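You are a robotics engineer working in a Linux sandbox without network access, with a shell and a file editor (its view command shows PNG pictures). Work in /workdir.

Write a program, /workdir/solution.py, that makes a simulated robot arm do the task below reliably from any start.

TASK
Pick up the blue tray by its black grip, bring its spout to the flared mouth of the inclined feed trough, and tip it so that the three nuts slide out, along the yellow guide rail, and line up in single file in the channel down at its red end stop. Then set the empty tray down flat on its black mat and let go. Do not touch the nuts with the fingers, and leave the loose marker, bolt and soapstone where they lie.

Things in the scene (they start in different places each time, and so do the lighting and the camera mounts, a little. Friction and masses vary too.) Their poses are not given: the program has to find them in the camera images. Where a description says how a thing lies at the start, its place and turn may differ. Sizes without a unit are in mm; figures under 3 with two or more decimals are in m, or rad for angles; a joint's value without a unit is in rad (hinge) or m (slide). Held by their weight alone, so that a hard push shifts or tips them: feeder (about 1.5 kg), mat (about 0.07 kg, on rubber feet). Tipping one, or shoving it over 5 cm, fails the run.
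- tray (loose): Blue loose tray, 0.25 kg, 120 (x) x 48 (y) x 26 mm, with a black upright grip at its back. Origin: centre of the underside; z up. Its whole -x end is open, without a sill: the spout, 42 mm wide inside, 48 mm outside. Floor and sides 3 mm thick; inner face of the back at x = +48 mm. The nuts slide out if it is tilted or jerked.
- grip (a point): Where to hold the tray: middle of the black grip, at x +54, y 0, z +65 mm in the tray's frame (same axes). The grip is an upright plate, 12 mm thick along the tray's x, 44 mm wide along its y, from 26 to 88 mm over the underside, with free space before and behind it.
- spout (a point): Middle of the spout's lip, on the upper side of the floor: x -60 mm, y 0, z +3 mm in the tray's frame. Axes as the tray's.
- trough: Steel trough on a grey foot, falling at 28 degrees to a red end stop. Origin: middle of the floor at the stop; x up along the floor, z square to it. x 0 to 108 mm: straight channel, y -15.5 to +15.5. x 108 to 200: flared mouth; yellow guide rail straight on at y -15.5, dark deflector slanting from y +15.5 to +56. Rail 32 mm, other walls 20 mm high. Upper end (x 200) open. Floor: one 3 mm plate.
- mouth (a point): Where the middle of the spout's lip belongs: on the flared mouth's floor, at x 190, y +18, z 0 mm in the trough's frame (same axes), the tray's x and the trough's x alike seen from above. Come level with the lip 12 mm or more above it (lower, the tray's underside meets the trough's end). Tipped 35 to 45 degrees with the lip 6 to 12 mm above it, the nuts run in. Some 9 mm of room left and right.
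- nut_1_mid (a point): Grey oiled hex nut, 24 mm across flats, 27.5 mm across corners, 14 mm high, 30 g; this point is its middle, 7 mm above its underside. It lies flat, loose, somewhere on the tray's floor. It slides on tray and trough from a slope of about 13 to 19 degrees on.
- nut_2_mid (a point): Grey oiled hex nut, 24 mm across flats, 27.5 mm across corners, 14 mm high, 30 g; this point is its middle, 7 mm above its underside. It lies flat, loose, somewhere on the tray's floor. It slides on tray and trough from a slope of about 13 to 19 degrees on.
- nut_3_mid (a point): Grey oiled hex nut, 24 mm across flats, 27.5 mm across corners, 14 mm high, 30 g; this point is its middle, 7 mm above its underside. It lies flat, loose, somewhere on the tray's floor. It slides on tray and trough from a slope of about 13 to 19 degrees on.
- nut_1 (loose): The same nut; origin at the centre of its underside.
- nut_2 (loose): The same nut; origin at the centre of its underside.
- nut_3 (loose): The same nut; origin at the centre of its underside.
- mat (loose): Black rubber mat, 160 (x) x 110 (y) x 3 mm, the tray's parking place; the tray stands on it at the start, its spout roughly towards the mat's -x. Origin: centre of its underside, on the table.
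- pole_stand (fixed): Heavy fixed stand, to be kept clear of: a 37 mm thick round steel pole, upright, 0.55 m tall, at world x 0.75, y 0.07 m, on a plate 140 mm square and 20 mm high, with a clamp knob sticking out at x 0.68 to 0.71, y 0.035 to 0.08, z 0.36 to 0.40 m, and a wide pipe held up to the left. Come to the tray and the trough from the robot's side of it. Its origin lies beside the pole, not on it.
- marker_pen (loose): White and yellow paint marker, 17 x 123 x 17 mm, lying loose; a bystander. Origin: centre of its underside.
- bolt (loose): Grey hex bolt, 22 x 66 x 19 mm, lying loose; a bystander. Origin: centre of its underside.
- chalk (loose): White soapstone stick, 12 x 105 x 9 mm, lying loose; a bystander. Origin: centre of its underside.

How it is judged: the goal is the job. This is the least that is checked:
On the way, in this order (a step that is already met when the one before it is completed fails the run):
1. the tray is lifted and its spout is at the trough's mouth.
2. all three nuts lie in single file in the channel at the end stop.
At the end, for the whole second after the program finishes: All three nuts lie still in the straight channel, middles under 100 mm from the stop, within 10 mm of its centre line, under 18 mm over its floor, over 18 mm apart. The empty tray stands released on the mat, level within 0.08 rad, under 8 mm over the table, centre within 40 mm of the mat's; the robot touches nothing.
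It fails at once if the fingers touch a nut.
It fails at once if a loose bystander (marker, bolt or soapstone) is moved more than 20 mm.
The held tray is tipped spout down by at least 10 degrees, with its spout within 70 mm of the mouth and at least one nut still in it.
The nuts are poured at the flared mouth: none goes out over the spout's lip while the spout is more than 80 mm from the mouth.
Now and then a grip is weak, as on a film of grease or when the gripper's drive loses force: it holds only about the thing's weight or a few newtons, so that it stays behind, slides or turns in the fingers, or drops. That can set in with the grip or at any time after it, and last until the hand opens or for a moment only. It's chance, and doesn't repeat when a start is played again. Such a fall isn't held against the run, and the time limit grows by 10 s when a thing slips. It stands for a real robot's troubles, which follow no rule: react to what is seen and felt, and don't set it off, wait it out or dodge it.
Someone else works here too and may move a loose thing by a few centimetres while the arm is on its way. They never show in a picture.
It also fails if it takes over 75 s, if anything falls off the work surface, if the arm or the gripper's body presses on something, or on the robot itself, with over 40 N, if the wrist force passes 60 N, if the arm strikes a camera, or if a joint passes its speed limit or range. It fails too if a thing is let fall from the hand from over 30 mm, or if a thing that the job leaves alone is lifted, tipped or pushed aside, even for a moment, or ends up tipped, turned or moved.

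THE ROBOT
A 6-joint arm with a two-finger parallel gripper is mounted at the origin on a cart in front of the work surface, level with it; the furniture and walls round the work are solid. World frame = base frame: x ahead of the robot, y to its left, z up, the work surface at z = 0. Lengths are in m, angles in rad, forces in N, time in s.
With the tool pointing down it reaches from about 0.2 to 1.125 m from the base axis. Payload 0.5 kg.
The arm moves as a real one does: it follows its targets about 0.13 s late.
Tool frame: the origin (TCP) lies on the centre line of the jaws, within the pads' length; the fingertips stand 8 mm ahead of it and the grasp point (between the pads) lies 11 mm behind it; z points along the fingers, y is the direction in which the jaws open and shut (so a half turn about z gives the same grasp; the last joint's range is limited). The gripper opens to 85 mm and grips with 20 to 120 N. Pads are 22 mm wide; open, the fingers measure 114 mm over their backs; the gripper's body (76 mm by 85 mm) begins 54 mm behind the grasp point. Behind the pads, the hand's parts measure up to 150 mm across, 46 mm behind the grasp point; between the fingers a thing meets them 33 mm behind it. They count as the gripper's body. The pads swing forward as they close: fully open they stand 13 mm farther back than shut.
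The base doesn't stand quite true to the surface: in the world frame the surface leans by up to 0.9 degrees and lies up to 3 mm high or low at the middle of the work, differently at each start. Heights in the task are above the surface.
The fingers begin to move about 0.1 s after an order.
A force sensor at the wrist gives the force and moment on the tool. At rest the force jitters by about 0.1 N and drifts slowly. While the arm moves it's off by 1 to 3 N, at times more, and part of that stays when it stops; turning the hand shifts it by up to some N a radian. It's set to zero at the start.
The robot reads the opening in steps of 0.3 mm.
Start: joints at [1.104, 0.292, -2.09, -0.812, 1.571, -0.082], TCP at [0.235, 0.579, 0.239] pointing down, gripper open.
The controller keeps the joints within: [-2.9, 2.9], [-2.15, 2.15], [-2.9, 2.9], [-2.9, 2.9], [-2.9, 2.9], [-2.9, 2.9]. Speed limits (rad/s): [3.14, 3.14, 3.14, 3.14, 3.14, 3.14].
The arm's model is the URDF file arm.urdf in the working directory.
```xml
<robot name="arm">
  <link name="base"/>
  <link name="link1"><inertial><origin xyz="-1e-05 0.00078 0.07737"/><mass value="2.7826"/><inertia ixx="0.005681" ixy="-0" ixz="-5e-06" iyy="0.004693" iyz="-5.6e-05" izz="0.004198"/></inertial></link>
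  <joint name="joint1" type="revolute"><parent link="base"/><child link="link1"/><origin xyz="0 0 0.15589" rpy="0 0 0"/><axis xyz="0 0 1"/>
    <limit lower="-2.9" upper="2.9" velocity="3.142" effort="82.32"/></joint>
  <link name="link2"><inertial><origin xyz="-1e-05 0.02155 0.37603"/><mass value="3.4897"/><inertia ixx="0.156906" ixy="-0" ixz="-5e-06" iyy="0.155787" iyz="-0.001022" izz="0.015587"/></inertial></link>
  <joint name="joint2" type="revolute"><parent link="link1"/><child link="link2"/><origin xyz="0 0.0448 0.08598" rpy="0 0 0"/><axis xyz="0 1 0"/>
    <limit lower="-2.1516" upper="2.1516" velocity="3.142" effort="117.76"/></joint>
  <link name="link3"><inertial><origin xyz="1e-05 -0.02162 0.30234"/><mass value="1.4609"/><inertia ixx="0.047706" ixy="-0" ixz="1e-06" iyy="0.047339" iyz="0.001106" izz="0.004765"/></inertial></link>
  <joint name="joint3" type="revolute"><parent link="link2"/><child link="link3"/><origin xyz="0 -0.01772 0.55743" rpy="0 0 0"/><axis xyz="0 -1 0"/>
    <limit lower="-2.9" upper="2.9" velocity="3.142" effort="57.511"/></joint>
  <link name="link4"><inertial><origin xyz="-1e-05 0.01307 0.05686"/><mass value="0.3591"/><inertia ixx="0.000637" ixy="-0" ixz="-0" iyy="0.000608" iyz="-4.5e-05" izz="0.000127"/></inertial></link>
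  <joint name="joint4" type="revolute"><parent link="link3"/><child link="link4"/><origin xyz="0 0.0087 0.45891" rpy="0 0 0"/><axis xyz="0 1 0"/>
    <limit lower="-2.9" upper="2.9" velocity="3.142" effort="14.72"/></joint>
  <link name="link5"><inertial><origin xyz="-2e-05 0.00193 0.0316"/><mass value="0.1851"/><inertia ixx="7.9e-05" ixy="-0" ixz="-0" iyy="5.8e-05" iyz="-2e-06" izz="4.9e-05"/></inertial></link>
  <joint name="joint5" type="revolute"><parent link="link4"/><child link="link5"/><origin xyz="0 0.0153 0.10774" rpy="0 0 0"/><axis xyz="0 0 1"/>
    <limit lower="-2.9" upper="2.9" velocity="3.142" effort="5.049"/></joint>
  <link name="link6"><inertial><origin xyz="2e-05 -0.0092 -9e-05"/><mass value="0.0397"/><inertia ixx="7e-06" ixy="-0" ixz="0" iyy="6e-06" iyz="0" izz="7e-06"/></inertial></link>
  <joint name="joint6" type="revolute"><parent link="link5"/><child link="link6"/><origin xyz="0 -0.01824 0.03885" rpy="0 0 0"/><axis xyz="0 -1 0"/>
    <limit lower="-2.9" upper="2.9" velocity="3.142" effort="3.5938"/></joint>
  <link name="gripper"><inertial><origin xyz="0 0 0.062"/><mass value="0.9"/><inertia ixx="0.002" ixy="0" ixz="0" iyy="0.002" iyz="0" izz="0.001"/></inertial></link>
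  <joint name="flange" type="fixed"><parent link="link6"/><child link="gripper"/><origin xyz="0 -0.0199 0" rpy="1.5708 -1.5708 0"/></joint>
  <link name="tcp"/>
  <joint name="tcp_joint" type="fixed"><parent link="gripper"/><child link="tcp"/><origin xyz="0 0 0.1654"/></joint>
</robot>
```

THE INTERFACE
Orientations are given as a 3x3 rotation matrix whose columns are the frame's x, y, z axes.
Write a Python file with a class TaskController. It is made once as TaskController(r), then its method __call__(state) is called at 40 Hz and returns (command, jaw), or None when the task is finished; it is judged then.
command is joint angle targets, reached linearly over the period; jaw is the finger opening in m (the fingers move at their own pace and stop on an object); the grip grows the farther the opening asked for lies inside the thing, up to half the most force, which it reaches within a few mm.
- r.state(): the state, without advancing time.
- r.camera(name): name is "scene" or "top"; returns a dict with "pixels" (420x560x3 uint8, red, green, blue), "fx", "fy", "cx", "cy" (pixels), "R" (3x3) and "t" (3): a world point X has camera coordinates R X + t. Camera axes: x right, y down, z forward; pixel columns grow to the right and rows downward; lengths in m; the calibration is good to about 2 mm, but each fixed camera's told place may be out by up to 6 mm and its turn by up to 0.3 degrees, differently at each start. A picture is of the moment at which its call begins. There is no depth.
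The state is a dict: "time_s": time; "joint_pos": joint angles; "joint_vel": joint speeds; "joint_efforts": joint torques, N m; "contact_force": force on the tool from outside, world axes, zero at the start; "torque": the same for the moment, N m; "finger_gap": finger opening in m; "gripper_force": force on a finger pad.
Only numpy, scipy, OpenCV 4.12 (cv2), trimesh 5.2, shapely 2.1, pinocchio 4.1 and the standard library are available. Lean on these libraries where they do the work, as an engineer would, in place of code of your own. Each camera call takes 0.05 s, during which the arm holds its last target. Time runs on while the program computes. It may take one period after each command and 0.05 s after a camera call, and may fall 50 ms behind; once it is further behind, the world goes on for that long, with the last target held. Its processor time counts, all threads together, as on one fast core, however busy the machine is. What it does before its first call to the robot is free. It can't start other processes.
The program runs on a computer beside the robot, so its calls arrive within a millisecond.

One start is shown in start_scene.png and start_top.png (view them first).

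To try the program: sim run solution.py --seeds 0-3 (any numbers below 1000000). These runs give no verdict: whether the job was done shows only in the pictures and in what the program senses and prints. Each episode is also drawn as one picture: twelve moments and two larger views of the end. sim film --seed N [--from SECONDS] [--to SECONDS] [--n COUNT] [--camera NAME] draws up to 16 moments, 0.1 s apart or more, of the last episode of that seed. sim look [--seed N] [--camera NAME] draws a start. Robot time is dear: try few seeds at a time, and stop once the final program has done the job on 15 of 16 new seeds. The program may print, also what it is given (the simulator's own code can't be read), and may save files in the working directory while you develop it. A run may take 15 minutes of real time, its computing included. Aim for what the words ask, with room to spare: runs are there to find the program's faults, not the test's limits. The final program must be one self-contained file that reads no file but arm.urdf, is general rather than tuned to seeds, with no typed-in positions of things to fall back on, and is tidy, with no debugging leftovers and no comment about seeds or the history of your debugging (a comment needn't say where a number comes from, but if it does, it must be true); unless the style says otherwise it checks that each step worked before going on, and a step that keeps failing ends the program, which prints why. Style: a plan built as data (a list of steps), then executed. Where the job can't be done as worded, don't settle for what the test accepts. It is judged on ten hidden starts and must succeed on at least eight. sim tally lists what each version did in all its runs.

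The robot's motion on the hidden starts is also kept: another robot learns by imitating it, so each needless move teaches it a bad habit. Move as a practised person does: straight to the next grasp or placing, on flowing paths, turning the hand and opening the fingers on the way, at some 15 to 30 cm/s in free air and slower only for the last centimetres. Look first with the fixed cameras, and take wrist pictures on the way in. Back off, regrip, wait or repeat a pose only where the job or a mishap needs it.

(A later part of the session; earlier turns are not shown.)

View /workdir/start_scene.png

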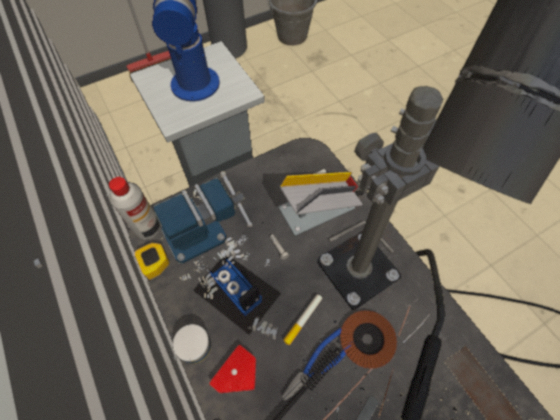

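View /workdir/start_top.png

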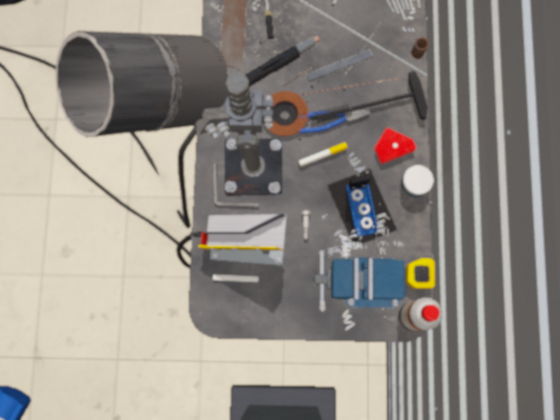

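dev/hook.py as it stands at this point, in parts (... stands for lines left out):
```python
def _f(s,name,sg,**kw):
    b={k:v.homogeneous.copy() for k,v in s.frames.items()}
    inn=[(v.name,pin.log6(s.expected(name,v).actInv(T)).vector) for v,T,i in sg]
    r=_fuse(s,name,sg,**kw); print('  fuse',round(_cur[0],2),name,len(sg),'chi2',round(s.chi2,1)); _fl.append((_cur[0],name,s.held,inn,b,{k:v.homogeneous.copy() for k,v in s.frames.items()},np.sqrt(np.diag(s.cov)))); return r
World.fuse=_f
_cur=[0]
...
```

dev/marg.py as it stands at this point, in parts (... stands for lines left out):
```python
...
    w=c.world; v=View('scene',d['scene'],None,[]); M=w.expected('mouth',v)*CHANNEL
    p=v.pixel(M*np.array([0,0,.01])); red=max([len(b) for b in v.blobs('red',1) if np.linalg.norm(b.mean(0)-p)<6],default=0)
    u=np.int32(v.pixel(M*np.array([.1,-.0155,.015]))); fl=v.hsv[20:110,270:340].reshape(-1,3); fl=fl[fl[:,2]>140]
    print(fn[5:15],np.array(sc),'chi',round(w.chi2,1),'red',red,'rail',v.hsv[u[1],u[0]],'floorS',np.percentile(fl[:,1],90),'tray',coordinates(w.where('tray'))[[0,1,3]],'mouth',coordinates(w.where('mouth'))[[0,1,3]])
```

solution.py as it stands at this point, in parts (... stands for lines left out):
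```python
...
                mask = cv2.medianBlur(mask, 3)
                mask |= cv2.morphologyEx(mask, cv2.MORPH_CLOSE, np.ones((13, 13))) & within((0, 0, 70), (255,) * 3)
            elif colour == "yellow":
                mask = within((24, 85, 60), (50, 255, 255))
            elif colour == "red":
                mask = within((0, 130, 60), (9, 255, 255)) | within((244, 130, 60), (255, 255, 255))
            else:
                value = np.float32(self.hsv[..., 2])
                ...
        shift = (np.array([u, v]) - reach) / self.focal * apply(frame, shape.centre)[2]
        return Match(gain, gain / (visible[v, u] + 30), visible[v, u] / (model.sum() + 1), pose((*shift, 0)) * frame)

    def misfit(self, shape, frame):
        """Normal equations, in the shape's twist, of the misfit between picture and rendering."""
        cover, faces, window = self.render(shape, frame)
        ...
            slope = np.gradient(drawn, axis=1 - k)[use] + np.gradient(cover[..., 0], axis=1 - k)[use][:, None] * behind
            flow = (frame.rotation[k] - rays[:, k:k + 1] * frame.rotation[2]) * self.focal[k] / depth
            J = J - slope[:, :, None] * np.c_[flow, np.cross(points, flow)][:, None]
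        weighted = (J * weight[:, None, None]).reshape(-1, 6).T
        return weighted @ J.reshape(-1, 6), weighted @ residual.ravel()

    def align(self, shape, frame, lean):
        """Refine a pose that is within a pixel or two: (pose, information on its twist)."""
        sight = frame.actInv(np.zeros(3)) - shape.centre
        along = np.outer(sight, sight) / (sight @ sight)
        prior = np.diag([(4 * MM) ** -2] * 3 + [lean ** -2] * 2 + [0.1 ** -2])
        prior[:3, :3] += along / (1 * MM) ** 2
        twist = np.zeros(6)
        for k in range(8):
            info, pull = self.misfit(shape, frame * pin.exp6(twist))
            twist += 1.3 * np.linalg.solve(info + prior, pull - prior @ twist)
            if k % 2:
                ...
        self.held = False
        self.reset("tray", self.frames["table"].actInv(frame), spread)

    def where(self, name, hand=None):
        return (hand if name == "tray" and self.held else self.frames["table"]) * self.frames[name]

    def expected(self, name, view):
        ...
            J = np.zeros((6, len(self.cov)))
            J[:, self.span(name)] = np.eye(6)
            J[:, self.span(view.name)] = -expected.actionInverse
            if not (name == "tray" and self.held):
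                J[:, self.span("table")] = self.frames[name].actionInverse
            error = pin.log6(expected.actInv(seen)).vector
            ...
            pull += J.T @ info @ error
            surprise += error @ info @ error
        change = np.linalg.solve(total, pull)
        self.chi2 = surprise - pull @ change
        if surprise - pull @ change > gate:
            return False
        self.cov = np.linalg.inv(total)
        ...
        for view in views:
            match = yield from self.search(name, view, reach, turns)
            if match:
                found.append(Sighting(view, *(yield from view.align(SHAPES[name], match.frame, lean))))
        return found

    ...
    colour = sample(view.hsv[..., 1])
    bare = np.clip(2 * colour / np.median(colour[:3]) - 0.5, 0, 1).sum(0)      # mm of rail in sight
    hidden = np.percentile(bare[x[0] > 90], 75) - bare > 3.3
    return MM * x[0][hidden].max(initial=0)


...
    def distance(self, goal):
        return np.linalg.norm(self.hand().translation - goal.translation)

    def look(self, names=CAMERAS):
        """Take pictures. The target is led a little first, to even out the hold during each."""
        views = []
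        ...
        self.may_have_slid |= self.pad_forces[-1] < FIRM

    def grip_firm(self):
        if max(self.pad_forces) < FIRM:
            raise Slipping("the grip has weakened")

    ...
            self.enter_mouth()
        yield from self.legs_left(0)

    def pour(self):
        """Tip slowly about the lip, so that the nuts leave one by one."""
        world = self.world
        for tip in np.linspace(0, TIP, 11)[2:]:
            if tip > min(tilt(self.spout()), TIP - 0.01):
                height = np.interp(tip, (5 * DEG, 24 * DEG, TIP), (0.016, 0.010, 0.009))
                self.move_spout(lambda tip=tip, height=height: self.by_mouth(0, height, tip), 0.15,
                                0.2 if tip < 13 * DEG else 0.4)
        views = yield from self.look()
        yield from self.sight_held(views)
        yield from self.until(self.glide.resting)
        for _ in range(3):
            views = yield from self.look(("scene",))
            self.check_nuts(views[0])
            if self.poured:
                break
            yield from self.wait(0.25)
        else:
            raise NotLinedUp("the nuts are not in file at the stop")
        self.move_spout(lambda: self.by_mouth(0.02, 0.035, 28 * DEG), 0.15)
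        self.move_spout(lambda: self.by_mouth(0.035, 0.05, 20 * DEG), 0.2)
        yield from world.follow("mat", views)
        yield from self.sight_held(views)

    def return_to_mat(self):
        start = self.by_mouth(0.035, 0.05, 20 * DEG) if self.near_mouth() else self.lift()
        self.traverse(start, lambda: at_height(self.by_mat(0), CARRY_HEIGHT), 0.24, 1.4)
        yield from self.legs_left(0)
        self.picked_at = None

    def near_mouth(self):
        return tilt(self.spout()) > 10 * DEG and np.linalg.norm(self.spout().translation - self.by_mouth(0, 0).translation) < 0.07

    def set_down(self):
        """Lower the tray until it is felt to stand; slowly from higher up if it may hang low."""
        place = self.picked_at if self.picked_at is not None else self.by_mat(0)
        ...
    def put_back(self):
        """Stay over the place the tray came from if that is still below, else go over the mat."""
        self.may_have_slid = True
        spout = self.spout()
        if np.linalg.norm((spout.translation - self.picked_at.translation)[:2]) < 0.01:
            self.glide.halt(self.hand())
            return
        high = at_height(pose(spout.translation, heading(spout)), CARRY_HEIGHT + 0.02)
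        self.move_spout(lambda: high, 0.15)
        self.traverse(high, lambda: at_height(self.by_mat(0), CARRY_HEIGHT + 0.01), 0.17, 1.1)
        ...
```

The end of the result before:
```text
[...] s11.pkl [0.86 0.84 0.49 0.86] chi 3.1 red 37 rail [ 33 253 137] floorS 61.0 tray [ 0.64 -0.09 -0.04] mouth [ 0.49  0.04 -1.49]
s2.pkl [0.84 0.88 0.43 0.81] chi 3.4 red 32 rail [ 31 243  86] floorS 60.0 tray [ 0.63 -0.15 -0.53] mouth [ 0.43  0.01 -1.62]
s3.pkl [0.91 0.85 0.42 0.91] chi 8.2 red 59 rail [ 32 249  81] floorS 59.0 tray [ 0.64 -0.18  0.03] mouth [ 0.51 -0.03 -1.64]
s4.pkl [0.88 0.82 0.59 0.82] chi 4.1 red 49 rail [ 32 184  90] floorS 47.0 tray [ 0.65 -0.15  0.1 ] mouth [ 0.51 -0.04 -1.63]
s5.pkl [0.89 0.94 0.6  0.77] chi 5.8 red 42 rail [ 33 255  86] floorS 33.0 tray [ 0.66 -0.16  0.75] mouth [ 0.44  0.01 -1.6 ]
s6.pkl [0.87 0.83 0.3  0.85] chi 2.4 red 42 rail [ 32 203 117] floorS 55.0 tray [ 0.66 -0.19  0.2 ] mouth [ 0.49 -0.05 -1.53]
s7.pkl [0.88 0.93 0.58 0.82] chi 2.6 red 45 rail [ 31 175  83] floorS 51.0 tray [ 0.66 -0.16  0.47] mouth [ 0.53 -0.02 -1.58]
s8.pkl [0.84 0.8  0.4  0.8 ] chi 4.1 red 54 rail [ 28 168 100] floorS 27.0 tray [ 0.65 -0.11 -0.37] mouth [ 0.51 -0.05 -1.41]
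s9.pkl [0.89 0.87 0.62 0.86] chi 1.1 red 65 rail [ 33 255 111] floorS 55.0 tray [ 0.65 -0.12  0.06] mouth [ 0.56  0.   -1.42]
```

```bash
cd /workdir; python3 - <<'E'
s=open('solution.py').read()
def rep(a,b):
    global s
    assert s.count(a)==1,(s.count(a),a); s=s.replace(a,b)
def between(a,b,new):
    global s
    i=s.index(a); j=s.index(b,i) if b else len(s); s=s[:i]+new+s[j:]
rep('''        weighted = (J * weight[:, None, None]).reshape(-1, 6).T
''','''        if shaded:      # shadows change the brightness, so go mostly by the tint
            tint = image[use] - residual + 1
            tint /= np.linalg.norm(tint, axis=1, keepdims=True)
            damp = np.eye(3) - 0.9 * tint[:, :, None] * tint[:, None, :]
            residual, J = (damp @ residual[..., None])[..., 0], damp @ J
            weight = gain / (1 + gain * (residual ** 2).sum(1))
        weighted = (J * weight[:, None, None]).reshape(-1, 6).T
''')
rep("def misfit(self, shape, frame):","def misfit(self, shape, frame, shaded):")
rep("def align(self, shape, frame, lean):","def align(self, shape, frame, lean, held):")
rep("[lean ** -2] * 2 + [0.1 ** -2]","[lean ** -2] * 2 + [(1 * DEG if held else 6 * DEG) ** -2]")
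rep("self.misfit(shape, frame * pin.exp6(twist))","self.misfit(shape, frame * pin.exp6(twist), shaded=held)")
rep("                found.append(Sighting(view, *(yield from view.align(SHAPES[name], match.frame, lean))))",
"                frame, info = yield from view.align(SHAPES[name], match.frame, lean, self.in_hand(name))\n                found.append(Sighting(view, frame, info))")
rep('''    def where(self, name, hand=None):
        return (hand if name == "tray" and self.held else''','''    def in_hand(self, name):
        return name == "tray" and self.held

    def where(self, name, hand=None):
        return (hand if self.in_hand(name) else''')
rep('if not (name == "tray" and self.held):','if not self.in_hand(name):')
rep("        self.chi2 = surprise - pull @ change\n","")
rep("within((24, 85, 60), (50, 255, 255))","within((22, 90, 35), (50, 255, 255))")
rep("within((0, 130, 60), (9, 255, 255)) | within((244, 130, 60), (255, 255, 255))","within((0, 115, 40), (9, 255, 255)) | within((244, 115, 40), (255, 255, 255))")
rep("    return MM * x[0][hidden].max(initial=0)","    return MM * x[0][hidden].max() if hidden[x[0] < 60].mean() > 0.3 else 0.0")
rep('''        if max(self.pad_forces) < FIRM:''','''        """Over the tray's place a regrip costs little; farther on, a moment's weakness is borne."""
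        if (self.pad_forces[-1] if self.over_pick() else max(self.pad_forces)) < FIRM:''')
rep('''    def look(self''','''    def over_pick(self):
        return np.linalg.norm((self.spout().translation - self.picked_at.translation)[:2]) < 0.01

    def at_mouth(self):
        spout = self.spout()
        return tilt(spout) > 10 * DEG and np.linalg.norm(spout.translation - self.by_mouth(0, 0).translation) < 0.07

    def look(self''')
rep('''        spout = self.spout()
        if np.linalg.norm((spout.translation - self.picked_at.translation)[:2]) < 0.01:
            self.glide.halt(self.hand())
            return
''','''        if self.over_pick():
            self.glide.halt(self.hand())
            return
        spout = self.spout()
''')
between("    def pour(","    def set_down(",'''    def pour(self):
        """Tip slowly about the lip, so that the nuts leave one after another."""
        for tip in np.linspace(0, TIP, 11)[2:]:
            if tip > min(tilt(self.spout()), TIP - 0.01):
                height = np.interp(tip, (5 * DEG, 24 * DEG, TIP), (0.016, 0.010, 0.009))
                self.move_spout(lambda tip=tip, height=height: self.by_mouth(0, height, tip), 0.15,
                                0.2 if tip < 13 * DEG else 0.4)
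        yield from self.sight_held((yield from self.look()))
        yield from self.until(self.glide.resting)
        for _ in range(3):
            self.check_nuts(*(yield from self.look(("scene",))))
            if self.lined_up:
                return
            yield from self.wait(0.25)
        raise NotLinedUp("the nuts are not in file at the stop")

    def return_to_mat(self):
        over_mat = lambda: at_height(self.by_mat(0), CARRY_HEIGHT)
        if self.at_mouth():
            withdrawn = self.by_mouth(0.035, 0.05, 20 * DEG)
            self.move_spout(lambda: self.by_mouth(0.02, 0.035, 28 * DEG), 0.15)
            self.move_spout(lambda: withdrawn, 0.2)
            self.traverse(withdrawn, over_mat, 0.24, 1.4)
            views = yield from self.look(("scene",))
            yield from self.world.follow("mat", views)
            yield from self.sight_held(views)
        else:
            self.traverse(self.lift(), over_mat, 0.24, 1.4)
        yield from self.legs_left(0)
        self.picked_at = None

''')
open('solution.py','w').write(s)
h=open('dev/hook.py').read().replace(",'chi2',round(s.chi2,1)",",'ok',r")
open('dev/hook.py','w').write(h)
E
sed -i "s/'chi',round(w.chi2,1),//" dev/marg.py; python3 dev/marg.py | cut -c1-45 | paste - - -; awk 'length>120{print FILENAME": "FNR}' solution.py; cat solution.py
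```

```text
cap_09ad0e [0.9  0.88 0.73 0.91] red 62 rail 	cap_09c345 [0.87 0.83 0.38 0.79] red 53 rail 	cap_0d5401 [0.92 0.81 0.64 0.81] red 47 rail 
cap_1189fa [0.93 0.85 0.35 0.79] red 44 rail 	cap_1d917c [0.83 0.84 0.47 0.77] red 55 rail 	cap_287956 [0.89 0.89 0.37 0.69] red 37 rail 
cap_4da232 [0.89 0.8  0.33 0.75] red 42 rail 	cap_5ea13a [0.85 0.76 0.3  0.82] red 66 rail 	cap_635257 [0.87 0.88 0.67 0.89] red 50 rail 
cap_75a6f4 [0.82 0.81 0.56 0.85] red 46 rail 	cap_75efc2 [0.89 0.93 0.55 0.82] red 49 rail 	cap_84c88a [0.89 0.86 0.52 0.89] red 64 rail 
cap_8778dc [0.82 0.84 0.62 0.87] red 60 rail 	cap_884856 [0.92 0.83 0.45 0.83] red 70 rail 	cap_903f64 [0.83 0.88 0.71 0.85] red 53 rail 
cap_921acd [0.89 0.83 0.44 0.84] red 46 rail 	cap_b8fa8b [0.88 0.9  0.57 0.81] red 66 rail 	cap_c39b3a [0.85 0.76 0.56 0.83] red 38 rail 
cap_c5333a [0.85 0.83 0.41 0.86] red 59 rail 	cap_c6c27a [0.88 0.91 0.67 0.88] red 60 rail 	cap_cf2d70 [0.91 0.84 0.35 0.77] red 44 rail 
cap_d64e69 [0.87 0.85 0.44 0.84] red 62 rail 	cap_ed8763 [0.85 0.88 0.5  0.82] red 70 rail 	cap_f8ec41 [0.85 0.91 0.64 0.85] red 54 rail 
s0.pkl [0.89 0.87 0.48 0.81] red 42 rail [ 30	s1.pkl [0.88 0.91 0.72 0.9 ] red 63 rail [ 33	s10.pkl [0.89 0.91 0.59 0.83] red 43 rail [ 3
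s11.pkl [0.86 0.84 0.44 0.85] red 39 rail [ 3	s2.pkl [0.84 0.88 0.36 0.77] red 34 rail [ 31	s3.pkl [0.91 0.85 0.47 0.9 ] red 67 rail [ 32
s4.pkl [0.88 0.82 0.61 0.82] red 59 rail [ 32	s5.pkl [0.89 0.94 0.61 0.73] red 44 rail [ 33	s6.pkl [0.87 0.83 0.31 0.84] red 48 rail [ 32
s7.pkl [0.88 0.93 0.6  0.81] red 55 rail [ 31	s8.pkl [0.84 0.8  0.36 0.79] red 64 rail [ 28	s9.pkl [0.89 0.87 0.59 0.85] red 74 rail [ 33
solution.py: 990
"""Pour three nuts from a tray into an inclined feed trough, then park the tray on its mat.

Things are found by fitting rendered models to the two fixed cameras' pictures. One Kalman
filter holds the things' poses together with the errors of the cameras and of the table, so a
look at the held tray beside the trough cancels the cameras' errors where it matters.
"""
from collections import Counter, deque, namedtuple
from itertools import product

import cv2
import numpy as np
import pinocchio as pin

cv2.setNumThreads(1)

MM = 1e-3
DEG = np.pi / 180
PERIOD = 0.025
CAMERAS = ("top", "scene")


# ---------------------------------------------------------------- geometry

def pose(xyz=(0, 0, 0), yaw=0.0, pitch=0.0, roll=0.0):
    return pin.SE3(pin.rpy.rpyToMatrix(roll, pitch, yaw), np.array(xyz, float))


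def up(height):
    return pose((0, 0, height))


def heading(frame):
    return np.arctan2(frame.rotation[1, 0], frame.rotation[0, 0])


def tilt(frame):
    return np.arccos(min(1, frame.rotation[2, 2]))


def at_height(frame, z):
    return up(z - frame.translation[2]) * frame


def coordinates(frame):
    """x, y, z, yaw, pitch, roll; the yaw within half a turn of the last joint's mid range."""
    roll, pitch, yaw = pin.rpy.matrixToRpy(frame.rotation)
    middle = np.arctan2(frame.translation[1], frame.translation[0]) - np.pi / 2
    return np.r_[frame.translation, middle + (yaw - middle + np.pi) % (2 * np.pi) - np.pi, pitch, roll]


def bezier(frames, share):
    """The pose at a share of the curve with these control poses; two give a straight line."""
    points = np.array([coordinates(frame) for frame in frames])
    while len(points) > 1:
        points = points[:-1] + share * np.diff(points, axis=0)
    return pose(points[0, :3], *points[0, 3:])


def apply(frame, points):
    return np.asarray(points) @ frame.rotation.T + frame.translation


def prism(outline, z0, z1):
    low, high = ([(x, y, z) for x, y in outline] for z in (z0, z1))
    return [high, low[::-1]] + [[low[i - 1], low[i], high[i], high[i - 1]] for i in range(4)]


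def box(x0, x1, y0, y1, z0, z1):
    return prism([(x0, y0), (x1, y0), (x1, y1), (x0, y1)], z0, z1)


class Shape:
    """Painted faces, given in mm in drawing order; `marks` are the paints it is found by."""

    def __init__(self, parts, marks, frame=pose()):
        self.quads = apply(frame, MM * np.array([q for _, quads in parts for q in quads]))
        self.marks = marks
        self.marked = np.float32([[paint == m for m in marks] for paint, quads in parts for _ in quads])
        self.normals = np.cross(self.quads[:, 1] - self.quads[:, 0], self.quads[:, 2] - self.quads[:, 1])
        self.centre = (self.quads.min((0, 1)) + self.quads.max((0, 1))) / 2


GRIP = pose((54 * MM, 0, 65 * MM))
SPOUT = pose((-60 * MM, 0, 3 * MM))
MAT_THICKNESS = 3 * MM
SLOPE = 28 * DEG
MOUTH_HEIGHT = 119 * MM     # over the table
# The trough is tracked by a level frame at its mouth; this is its own frame as seen from there.
CHANNEL = pose(pitch=-SLOPE) * pose((-190 * MM, -18 * MM, 0))

SHAPES = {
    "tray": Shape([("blue", box(-60, 48, -24, 24, 0, 3)), ("blue", box(-60, 48, -24, -21, 0, 26)),
                   ("blue", box(-60, 48, 21, 24, 0, 26)), ("blue", box(48, 60, -24, 24, 0, 26)),
                   ("black", box(48, 60, -22, 22, 26, 88))], ("blue",)),
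    "mouth": Shape([("steel", box(-3, 200, -19.5, 59, -3, 0)), ("red", box(-3, 0, -15.5, 18.5, -3, 20)),
                    ("yellow", box(0, 200, -19.5, -15.5, 0, 32)), ("black", box(0, 108, 15.5, 18.5, 0, 20)),
                    ("black", prism([(108, 15.5), (200, 56), (198.8, 58.8), (106.8, 18.3)], 0, 20))],
                   ("yellow", "red"), CHANNEL),
    "mat": Shape([("black", box(-80, 80, -55, 55, 0, 3))], ("black",)),
}
HEIGHTS = {"tray": MAT_THICKNESS, "mouth": MOUTH_HEIGHT, "mat": 0.0}
# When a thing is looked for afresh: the turns that are tried, and the least score that is believed.
TURNS = {"tray": np.linspace(-0.48, 0.48, 9), "mouth": np.linspace(-0.24, 0.24, 13),
         "mat": np.linspace(-0.5, 0.5, 11)}
LIKENESS = {"tray": 0.6, "mouth": 0.3, "mat": 0.3}


# ---------------------------------------------------------------- arm

class Arm:
    """Kinematics of the hand frame: origin at the grasp point, x along the jaws, z up the fingers."""

    HAND = pin.SE3(np.array([[0., 1, 0], [1, 0, 0], [0, 0, -1]]), np.array([0, 0, -11 * MM]))
    LIMITS = np.array([2.9, 2.15, 2.9, 2.9, 2.9, 2.9]) - 0.03

    def __init__(self):
        self.model = pin.buildModelFromUrdf("arm.urdf")
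        tcp = self.model.frames[self.model.getFrameId("tcp")]
        self.frame = self.model.addFrame(
            pin.Frame("hand", tcp.parentJoint, tcp.placement * self.HAND, pin.FrameType.OP_FRAME))
        self.data = self.model.createData()

    def hand(self, q):
        pin.framesForwardKinematics(self.model, self.data, q)
        return self.data.oMf[self.frame].copy()

    def joints(self, goal, q):
        for _ in range(4):
            error = pin.log6(self.hand(q).actInv(goal)).vector
            J = pin.computeFrameJacobian(self.model, self.data, q, self.frame, pin.LOCAL)
            q = q + np.linalg.solve(J.T @ J + 1e-5 * np.eye(6), J.T @ error)
        return np.clip(q, -self.LIMITS, self.LIMITS)

    def capsules(self, q):
        """(end, end, radius) of the parts that can hide things from a camera."""
        hand = self.hand(q)
        joints = [self.data.oMi[j].copy() for j in range(1, 7)]
        links = [(a.translation, b.translation, radius)
                 for a, b, radius in zip(joints, joints[1:], (0.07, 0.065, 0.055, 0.045, 0.045))]
        parts = [(joints[2], (0, 0, 0), (0, 0.115, 0), 0.05),          # elbow motor
                 (joints[3], (0, 0, 0), (0, -0.08, 0), 0.035),         # wrist motor
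                 (hand, (0, 0, 0.17), (0, 0, 0.09), 0.046),            # gripper body
                 (hand, (-0.04, 0, 0.055), (0.04, 0, 0.055), 0.022),   # knuckles
                 (hand, (0, 0, 0.04), (0, 0, -0.005), 0.02)]           # fingers
        return links + [(*apply(frame, [a, b]), radius) for frame, a, b, radius in parts]


Leg = namedtuple("Leg", "goal speed turn", defaults=(1.0,))


class Glide:
    """A lead point runs along straight legs; the hand follows its moving average.

    That rounds the corners and bounds the acceleration. A leg's goal is a function, so a new
    sighting bends the motion that is under way.
    """

    WINDOW = np.sin(np.linspace(0, np.pi, 24)[1:-1]) / np.sin(np.linspace(0, np.pi, 24)).sum()

    def __init__(self, hand, time):
        self.time = time
        self.halt(hand)

    def halt(self, hand):
        self.legs = deque()
        self.trail = deque([coordinates(hand)] * len(self.WINDOW), len(self.WINDOW))

    def resting(self):
        return not self.legs and np.ptp(self.trail, axis=0).max() < 1e-3

    def advance(self, time):
        while self.time < time - PERIOD / 2:
            self.time += PERIOD
            point, left = self.trail[-1], PERIOD
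            while self.legs and left > 0:
                leg = self.legs[0]
                way = coordinates(leg.goal()) - point
                needs = max(np.linalg.norm(way[:3]) / leg.speed, np.linalg.norm(way[3:]) / leg.turn, 1e-9)
                point = point + way * min(1, left / needs)
                if needs <= left:
                    self.legs.popleft()
                left -= needs
            self.trail.append(point)
        point = self.WINDOW @ np.array(self.trail)
        return pose(point[:3], *point[3:])


# ---------------------------------------------------------------- vision
# The slow functions are generators that pause often, so that they can run while the arm moves.

Match = namedtuple("Match", "gain score visible frame")
Sighting = namedtuple("Sighting", "view frame info")


def at_once(generator):
    """Run a pausing function to its end."""
    try:
        while True:
            next(generator)
    except StopIteration as end:
        return end.value


def disc(size):
    return cv2.getStructuringElement(cv2.MORPH_ELLIPSE, (size, size))


class View:
    """One picture. Poses handled here are in the camera's frame."""

    LINEAR = np.float32(255 * (np.arange(256) / 255) ** 2.2)
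    FINE = 4        # drawn sub-pixels per pixel
    BLUR = 0.9      # of the optics, in pixels
    NOISE = 14      # grey levels of misfit from which a pixel counts as an outlier

    def __init__(self, name, shot, hand, capsules):
        self.name, self.hand = name, hand
        self.rgb = np.ascontiguousarray(shot["pixels"], np.uint8)
        self.focal = np.array([shot["fx"], shot["fy"]])
        self.principal = np.array([shot["cx"], shot["cy"]])
        self.told = pin.SE3(np.array(shot["R"], float), np.array(shot["t"], float)).inverse()
        sample = np.float32(self.rgb[::6, ::6]).reshape(-1, 3)
        grey = sample[(sample.min(1) > 0.82 * sample.max(1)) & (sample.max(1) < 130)].sum(0) + 1
        balanced = cv2.transform(cv2.GaussianBlur(self.rgb, (3, 3), 0.6), np.diag(grey.mean() / grey))
        self.hsv = cv2.cvtColor(balanced, cv2.COLOR_RGB2HSV_FULL)
        self.free = np.ones(self.rgb.shape[:2], np.uint8)
        for a, b, radius in capsules:
            for point in apply(self.told.inverse(), np.linspace(a, b, 2 + int(2 * np.linalg.norm(a - b) / radius))):
                if point[2] > 0.1:
                    cv2.circle(self.free, np.int32(self.pixel(point).round()).tolist(),
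                               int(radius * self.focal[0] / point[2] + 1), 0, -1)
        self.painted = {}

    def pixel(self, points):
        return points[..., :2] / points[..., 2:] * self.focal + self.principal

    def ray(self, pixels):
        flat = (pixels - self.principal) / self.focal
        return np.concatenate([flat, np.ones_like(flat[..., :1])], -1)

    def on_plane(self, pixels, height):
        """World points at a height that lie behind the pixels."""
        rays = self.ray(pixels) @ self.told.rotation.T
        return self.told.translation + rays * (height - self.told.translation[2]) / rays[..., 2:]

    def paint(self, colour):
        """How much, from 0 to 1, each pixel has a colour. The tray's blue includes the nuts in it."""
        if colour not in self.painted:
            within = lambda low, high: cv2.inRange(self.hsv, low, high) & self.free
            if colour == "blue":
                mask = within((151, 85, 28), (168, 255, 255)) | within((146, 160, 28), (168, 255, 255))
                mask = cv2.medianBlur(mask, 3)
                mask |= cv2.morphologyEx(mask, cv2.MORPH_CLOSE, np.ones((13, 13))) & within((0, 0, 70), (255,) * 3)
            elif colour == "yellow":
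                mask = within((22, 90, 35), (50, 255, 255))
            elif colour == "red":
                mask = within((0, 115, 40), (9, 255, 255)) | within((244, 115, 40), (255, 255, 255))
            else:
                value = np.float32(self.hsv[..., 2])
                mask = np.clip(3.2 - 4 * value / (cv2.blur(value, (121, 121)) + 1), 0, 1) * self.free
            self.painted[colour] = mask
        return self.painted[colour]

    def blobs(self, colour, least):
        count, labels, stats, _ = cv2.connectedComponentsWithStats(self.paint(colour))
        return [np.argwhere(labels == k)[:, ::-1] for k in range(1, count) if stats[k, cv2.CC_STAT_AREA] >= least]

    def render(self, shape, frame):
        """Share of each pixel taken by the background and by each face turned to the camera."""
        quads = apply(frame, shape.quads)
        faces = np.flatnonzero((shape.normals @ frame.rotation.T * quads[:, 0]).sum(1) < 0)
        corners = self.pixel(quads[faces])
        size = np.array(self.free.shape[::-1])
        low = np.clip(corners.min((0, 1)) - 5, 0, size - 8).astype(int)
        high = np.clip(corners.max((0, 1)) + 7, low + 8, size).astype(int)
        (w, h), n, fine = high - low, len(faces) + 1, self.FINE
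        labels = np.zeros((h * fine, w * fine), np.uint8)
        for k, quad in enumerate(np.int32((((corners - low + 0.5) * fine - 0.5) * 16).round())):
            cv2.fillConvexPoly(labels, quad, k + 1, shift=4)
        bins = (np.arange(h * fine)[:, None] // fine * w + np.arange(w * fine) // fine) * n + labels
        cover = np.float32(np.bincount(bins.ravel(), minlength=h * w * n)).reshape(h, w, n) / fine ** 2
        return cv2.GaussianBlur(cover, (0, 0), self.BLUR), faces, np.s_[low[1]:high[1], low[0]:high[0]]

    def match(self, shape, frame, reach):
        """Slide the shape over the picture by up to `reach` pixels; parts behind the arm don't count."""
        cover, faces, (rows, cols) = self.render(shape, frame)
        model = np.clip(4 * (cover[..., 1:] @ shape.marked[faces]) - 1.5, 0, 1)
        around = (cv2.dilate(model, disc(9)) - cv2.dilate(model, disc(3))).reshape(model.shape)
        cut = lambda image: np.float32(np.pad(image, reach)[rows.start:rows.stop + 2 * reach,
                                                            cols.start:cols.stop + 2 * reach])
        seen = np.dstack([cut(self.paint(mark)) for mark in shape.marks])
        visible = cv2.matchTemplate(cut(self.free), model.sum(2), cv2.TM_CCORR)
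        gains = cv2.matchTemplate(seen, 2 * model - around, cv2.TM_CCORR) - visible
        _, gain, _, (u, v) = cv2.minMaxLoc(gains)
< truncated lines 308-681 >
...eturn self.arm.hand(np.array(self.state["joint_pos"], float))

    def force(self):
        return np.mean(self.forces, 0) - self.tare

    def spout(self):
        return self.world.where("tray", self.hand()) * SPOUT

    def distance(self, goal):
        return np.linalg.norm(self.hand().translation - goal.translation)

    def over_pick(self):
        return np.linalg.norm((self.spout().translation - self.picked_at.translation)[:2]) < 0.01

    def at_mouth(self):
        spout = self.spout()
        return tilt(spout) > 10 * DEG and np.linalg.norm(spout.translation - self.by_mouth(0, 0).translation) < 0.07

    def look(self, names=CAMERAS):
        """Take pictures. The target is led a little first, to even out the hold during each."""
        views = []
        for name in names:
            self.ahead = PERIOD
            yield
            self.ahead = 0.0
            q = np.array(self.robot.state()["joint_pos"], float)
            views.append(View(name, self.robot.camera(name), self.arm.hand(q), self.arm.capsules(q)))
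            yield
        return views

    def sight_held(self, views):
        """Update how the tray sits in the hand. False if it is not seen there."""
        world = self.world
        seen = yield from world.sight("tray", views, 16, lean=1 * DEG)
        if seen and (self.may_have_slid or not world.fuse("tray", seen, gate=60)):
            world.loosen("tray", [2 * MM, 10 * MM, 20 * MM, 6 * DEG, 2 * DEG, 0])
            world.fuse("tray", seen)
            self.may_have_slid = False
        return bool(seen)

    def check_nuts(self, view):
        """Three nuts in file reach 72 to 83 mm from the stop; fewer, or a jam, end well off that."""
        length = file_length(view, self.world.expected("mouth", view))
        if length is not None:
            self.lined_up = 0.063 < length < 0.097
            self.poured |= self.lined_up

    def hand_clear(self):
        if np.linalg.norm(self.force()) > 9:
            raise Lost("the hand has met something")

    def tray_clear(self):
        lifted = self.picked_at is None or self.spout().translation[2] > self.picked_at.translation[2] + 4 * MM
        if np.linalg.norm(self.force() + (0, 0, 3)) > (9 if lifted else 25):
            raise Bumped("the tray has met something")

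    def tray_held(self):
        if self.state["finger_gap"] < 8 * MM:
            raise Lost("the tray is not in the fingers")
        self.may_have_slid |= self.pad_forces[-1] < FIRM

    def grip_firm(self):
        """Over the tray's place a regrip costs little; farther on, a moment's weakness is borne."""
        if (self.pad_forces[-1] if self.over_pick() else max(self.pad_forces)) < FIRM:
            raise Slipping("the grip has weakened")

    # -------- moving

    def wait(self, seconds):
        end = self.state["time_s"] + seconds
        return self.until(lambda: self.state["time_s"] >= end)

    def until(self, done):
        while not done():
            yield

    def legs_left(self, count):
        return self.until(lambda: len(self.glide.legs) <= count)

    def move(self, goal, speed, turn=1.0):
        self.glide.legs.append(Leg(goal, speed, turn))

    def move_spout(self, goal, speed, turn=1.0):
        self.move(lambda: goal() * (self.world.frames["tray"] * SPOUT).inverse(), speed, turn)

    def traverse(self, start, goal, speed, turn):
        """The spout goes straight while the tray turns about it."""
        for share in (0.25, 0.5, 0.75, 1):
            self.move_spout(lambda share=share: bezier([start, goal()], share), speed, turn)

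    def lift(self):
        """Raise the tray clear and level it; returns where its spout then is."""
        start = self.spout()
        level = pose(start.translation, heading(start))
        high = at_height(level, max(CARRY_HEIGHT, start.translation[2]))
        self.move_spout(lambda: up(0.012 + 0.06 * np.sin(tilt(start))) * start, 0.08)
        if start.translation[2] < CARRY_HEIGHT - 0.04:
            self.move_spout(lambda: up(-0.022) * high, 0.18)
        return high

    def by_grip(self, height=0.0):
        return self.world.where("tray") * GRIP * up(height)

    def by_mouth(self, back, height, tip=0.0):
        return self.world.where("mouth") * pose((back, 0, height), pitch=-tip)

    def by_mat(self, height):
        return self.world.where("mat") * up(MAT_THICKNESS + height) * SPOUT

    def approach(self):
        """One curve to the grip, coming in from the robot's side of the pole."""
        start = self.hand()
        far = np.linalg.norm((start.translation - self.by_grip().translation)[:2])

        def curve(share):
            over = self.by_grip(min(0.17, 0.06 + far))
            outward = over.translation * (1, 1, 0) / np.linalg.norm(over.translation[:2])
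            bend = at_height(pose(-min(0.22, 0.3 * far) * outward) * over, start.translation[2])
            return bezier([start, bend, over, self.by_grip(0.055)], share)

        for share in np.linspace(0, 1, 21)[1:]:
            self.move(lambda share=share: curve(share), np.interp(share, (0.5, 1), (0.3, 0.13)))
        self.move(self.by_grip, 0.08)

    def enter_mouth(self):
        self.move_spout(lambda: self.by_mouth(0.012, 0.028, 2 * DEG), 0.055)
        self.move_spout(lambda: self.by_mouth(0, 0.016, 5 * DEG), 0.045)

    # -------- the plan's steps

    def survey(self):
        views = yield from self.look()
        found = {"tray": spot_tray(views), "mouth": spot_trough(views[1])}
        if any(frame is None for frame in found.values()):
            raise Mishap("the tray and the trough are not both in sight")
        self.world = world = World(views, (found["tray"].translation + found["mouth"].translation) / 2)
        for name, frame in found.items():
            world.stand(name, frame, HEIGHTS[name])
            seen = at_once(world.sight(name, views, 12, (-0.025, 0.0, 0.025)))
            if not seen:
                raise Mishap(f"the {name} does not fit its model")
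            world.fuse(name, seen)
        world.stand("mat", world.where("tray"), 0.0)
        yield

    def reach(self):
        world = self.world
        self.jaw = OPEN
        self.approach()
        for distance in (0.3, 0.15):
            if self.distance(self.by_grip()) < distance - 0.05:
                continue
            yield from self.until(lambda: self.distance(self.by_grip()) < distance or self.glide.resting())
            views = yield from self.look(("scene",))
            if not world.in_place("tray", views[0]):
                if distance < 0.2:
                    self.glide.halt(self.arm.hand(self.command))
                if not (yield from world.follow("tray", views)):
                    raise Lost("the tray is gone from its place")
                print("the tray has been moved")
                if not self.glide.legs:
                    self.approach()
        yield from self.until(lambda: self.distance(self.by_grip()) < 0.03 or self.glide.resting())
        self.jaw = NEARLY_SHUT
        yield from self.until(lambda: self.distance(self.by_grip()) < 0.005 or self.glide.resting())
        if self.distance(self.by_grip()) > 0.015:
            raise Lost("the grip is out of reach")

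    def grip(self):
        self.jaw = SHUT
        self.tare = np.mean(self.forces, 0)
        end = self.state["time_s"] + 0.7
        self.trough_view, = yield from self.look(("top",))
        yield from self.until(lambda: self.state["gripper_force"] > FIRM or self.state["time_s"] > end)
        if not 8 * MM < self.state["finger_gap"] < 17 * MM:
            raise Lost("the fingers have not shut on the grip")
        self.world.take(self.hand())
        self.picked_at, self.may_have_slid = self.spout(), False
        self.grip_firm()

    def carry(self):
        world = self.world
        self.traverse(self.lift(), lambda: self.by_mouth(0.045, 0.048), 0.17, 1.1)
        self.enter_mouth()
        if not world.in_place("mouth", self.trough_view) and (yield from world.follow("mouth", [self.trough_view])):
            print("the trough has been moved")
        yield from self.legs_left(2)
        views = yield from self.look()
        self.trough_view = views[0]
        moved = not world.in_place("mouth", views[1])
        hold = moved or self.may_have_slid
        if hold:
            self.glide.legs.clear()
        if moved:
            if not (yield from world.follow("mouth", views[::-1])):
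                raise Mishap("the trough is gone from its place")
            print("the trough has been moved")
        if not (yield from self.sight_held(views)) or (world.frames["tray"] * GRIP).translation[2] < -0.02:
            raise Slipping("the tray has slid in the fingers")
        if hold:
            self.move_spout(lambda: self.by_mouth(0.035, 0.044), 0.12)
            self.enter_mouth()
        yield from self.legs_left(0)

    def pour(self):
        """Tip slowly about the lip, so that the nuts leave one after another."""
        for tip in np.linspace(0, TIP, 11)[2:]:
            if tip > min(tilt(self.spout()), TIP - 0.01):
                height = np.interp(tip, (5 * DEG, 24 * DEG, TIP), (0.016, 0.010, 0.009))
                self.move_spout(lambda tip=tip, height=height: self.by_mouth(0, height, tip), 0.15,
                                0.2 if tip < 13 * DEG else 0.4)
        yield from self.sight_held((yield from self.look()))
        yield from self.until(self.glide.resting)
        for _ in range(3):
            self.check_nuts(*(yield from self.look(("scene",))))
            if self.lined_up:
                return
            yield from self.wait(0.25)
        raise NotLinedUp("the nuts are not in file at the stop")

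    def return_to_mat(self):
        over_mat = lambda: at_height(self.by_mat(0), CARRY_HEIGHT)
        if self.at_mouth():
            withdrawn = self.by_mouth(0.035, 0.05, 20 * DEG)
            self.move_spout(lambda: self.by_mouth(0.02, 0.035, 28 * DEG), 0.15)
            self.move_spout(lambda: withdrawn, 0.2)
            self.traverse(withdrawn, over_mat, 0.24, 1.4)
            views = yield from self.look(("scene",))
            yield from self.world.follow("mat", views)
            yield from self.sight_held(views)
        else:
            self.traverse(self.lift(), over_mat, 0.24, 1.4)
        yield from self.legs_left(0)
        self.picked_at = None

    def set_down(self):
        """Lower the tray until it is felt to stand; slowly from higher up if it may hang low."""
        place = self.picked_at if self.picked_at is not None else self.by_mat(0)
        height = lambda: self.spout().translation[2] - place.translation[2]
        while height() > 1 * MM:
            for above, speed in ((0.045, 0.2), (0.01, 0.06 if self.may_have_slid else 0.11), (-0.006, 0.025)):
                if above < height():
                    self.move_spout(lambda above=above: up(above) * place, speed)
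            yield from self.until(lambda: self.force()[2] > (1 if height() < 0.008 else 3) or self.glide.resting())
            self.glide.halt(self.hand())
            if height() < 0.008:
                break
            yield from self.wait(0.25)
            if self.force()[2] > 0.5:
                break
        if height() > 0.05:
            raise Bumped("the tray has met something over the mat")
        tray = at_height(self.world.where("tray", self.hand()), (place * SPOUT.inverse()).translation[2])
        self.world.drop(tray, [3 * MM, 3 * MM, 1 * MM] + [1 * DEG] * 3)

    def release(self):
        self.jaw = OPEN
        yield from self.until(lambda: self.state["finger_gap"] > 14 * MM)
        hand = self.hand()
        self.move(lambda: hand * up(0.065), 0.2)
        self.move(lambda: pose((-0.05, 0.03, 0.085)) * hand * up(0.065), 0.22)
        yield from self.until(self.glide.resting)

    def inspect(self):
        world = self.world
        view, = yield from self.look(("scene",))
        if not (world.in_place("tray", view) or at_once(world.follow("tray", [view]))):
            raise Lost("the tray is not standing on the mat")
        if np.linalg.norm(world.where("mat").actInv(world.where("tray").translation)) > 0.025:
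            raise Lost("the tray is off the middle of the mat")
        if not self.lined_up:
            self.check_nuts(view)

    # -------- steps after a mishap

    def ease_off(self):
        hand = self.hand()
        self.move(lambda: up(0.012) * hand, 0.1)
        yield from self.until(self.glide.resting)
        yield from self.sight_held((yield from self.look()))

    def put_back(self):
        """Stay over the place the tray came from if that is still below, else go over the mat."""
        self.may_have_slid = True
        if self.over_pick():
            self.glide.halt(self.hand())
            return
        spout = self.spout()
        high = at_height(pose(spout.translation, heading(spout)), CARRY_HEIGHT + 0.02)
        self.move_spout(lambda: high, 0.15)
        self.traverse(high, lambda: at_height(self.by_mat(0), CARRY_HEIGHT + 0.01), 0.17, 1.1)
        yield from self.legs_left(0)
        self.picked_at = None

    def reopen(self):
        self.jaw = NEARLY_SHUT
        yield from self.wait(0.15)
        self.move(self.by_grip, 0.08)
        yield from self.until(self.glide.resting)

    def stand_back(self):
        self.jaw = OPEN
        if self.world.held:
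            self.world.drop(self.picked_at * SPOUT.inverse() if self.picked_at is not None
                            else self.world.where("mat") * up(MAT_THICKNESS), World.STANDING)
        yield from self.wait(0.3)
        hand = self.hand()
        clear = hand * up(0.06)
        high = pose((*clear.translation[:2] - (0.05, 0), max(0.23, clear.translation[2])), heading(hand))
        self.move(lambda: clear, 0.2)
        self.move(lambda: high, 0.25)
        yield from self.until(self.glide.resting)

    def refind(self):
        """Look for the tray near its last place; failing that, clear the view and look everywhere."""
        world = self.world
        if at_once(world.follow("tray", (yield from self.look(("scene",))), margin=0.15)):
            return
        hand = self.hand()
        if self.distance(self.start) > 0.3:
            inward = hand.translation[:2] * min(1, 0.45 / np.linalg.norm(hand.translation[:2]))
            for share in (0.25, 0.5, 0.75):
                self.move(lambda share=share: bezier([hand, pose((*inward, 0.25), heading(hand)), self.start], share), 0.3)
            yield from self.until(self.glide.resting)
        views = yield from self.look()
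        frame = spot_tray(views, DEG * np.arange(-24, 25, 8))
        if frame is None:
            raise Mishap("no upright tray is in sight")
        world.drop(frame, [0.03] * 3 + [4 * DEG, 8 * DEG, 8 * DEG])
        world.fuse("tray", at_once(world.sight("tray", views, 10, lean=3 * DEG)))
        at_once(world.follow("mouth", views[::-1]))
        at_once(world.follow("mat", views))
        self.check_nuts(views[1])
```

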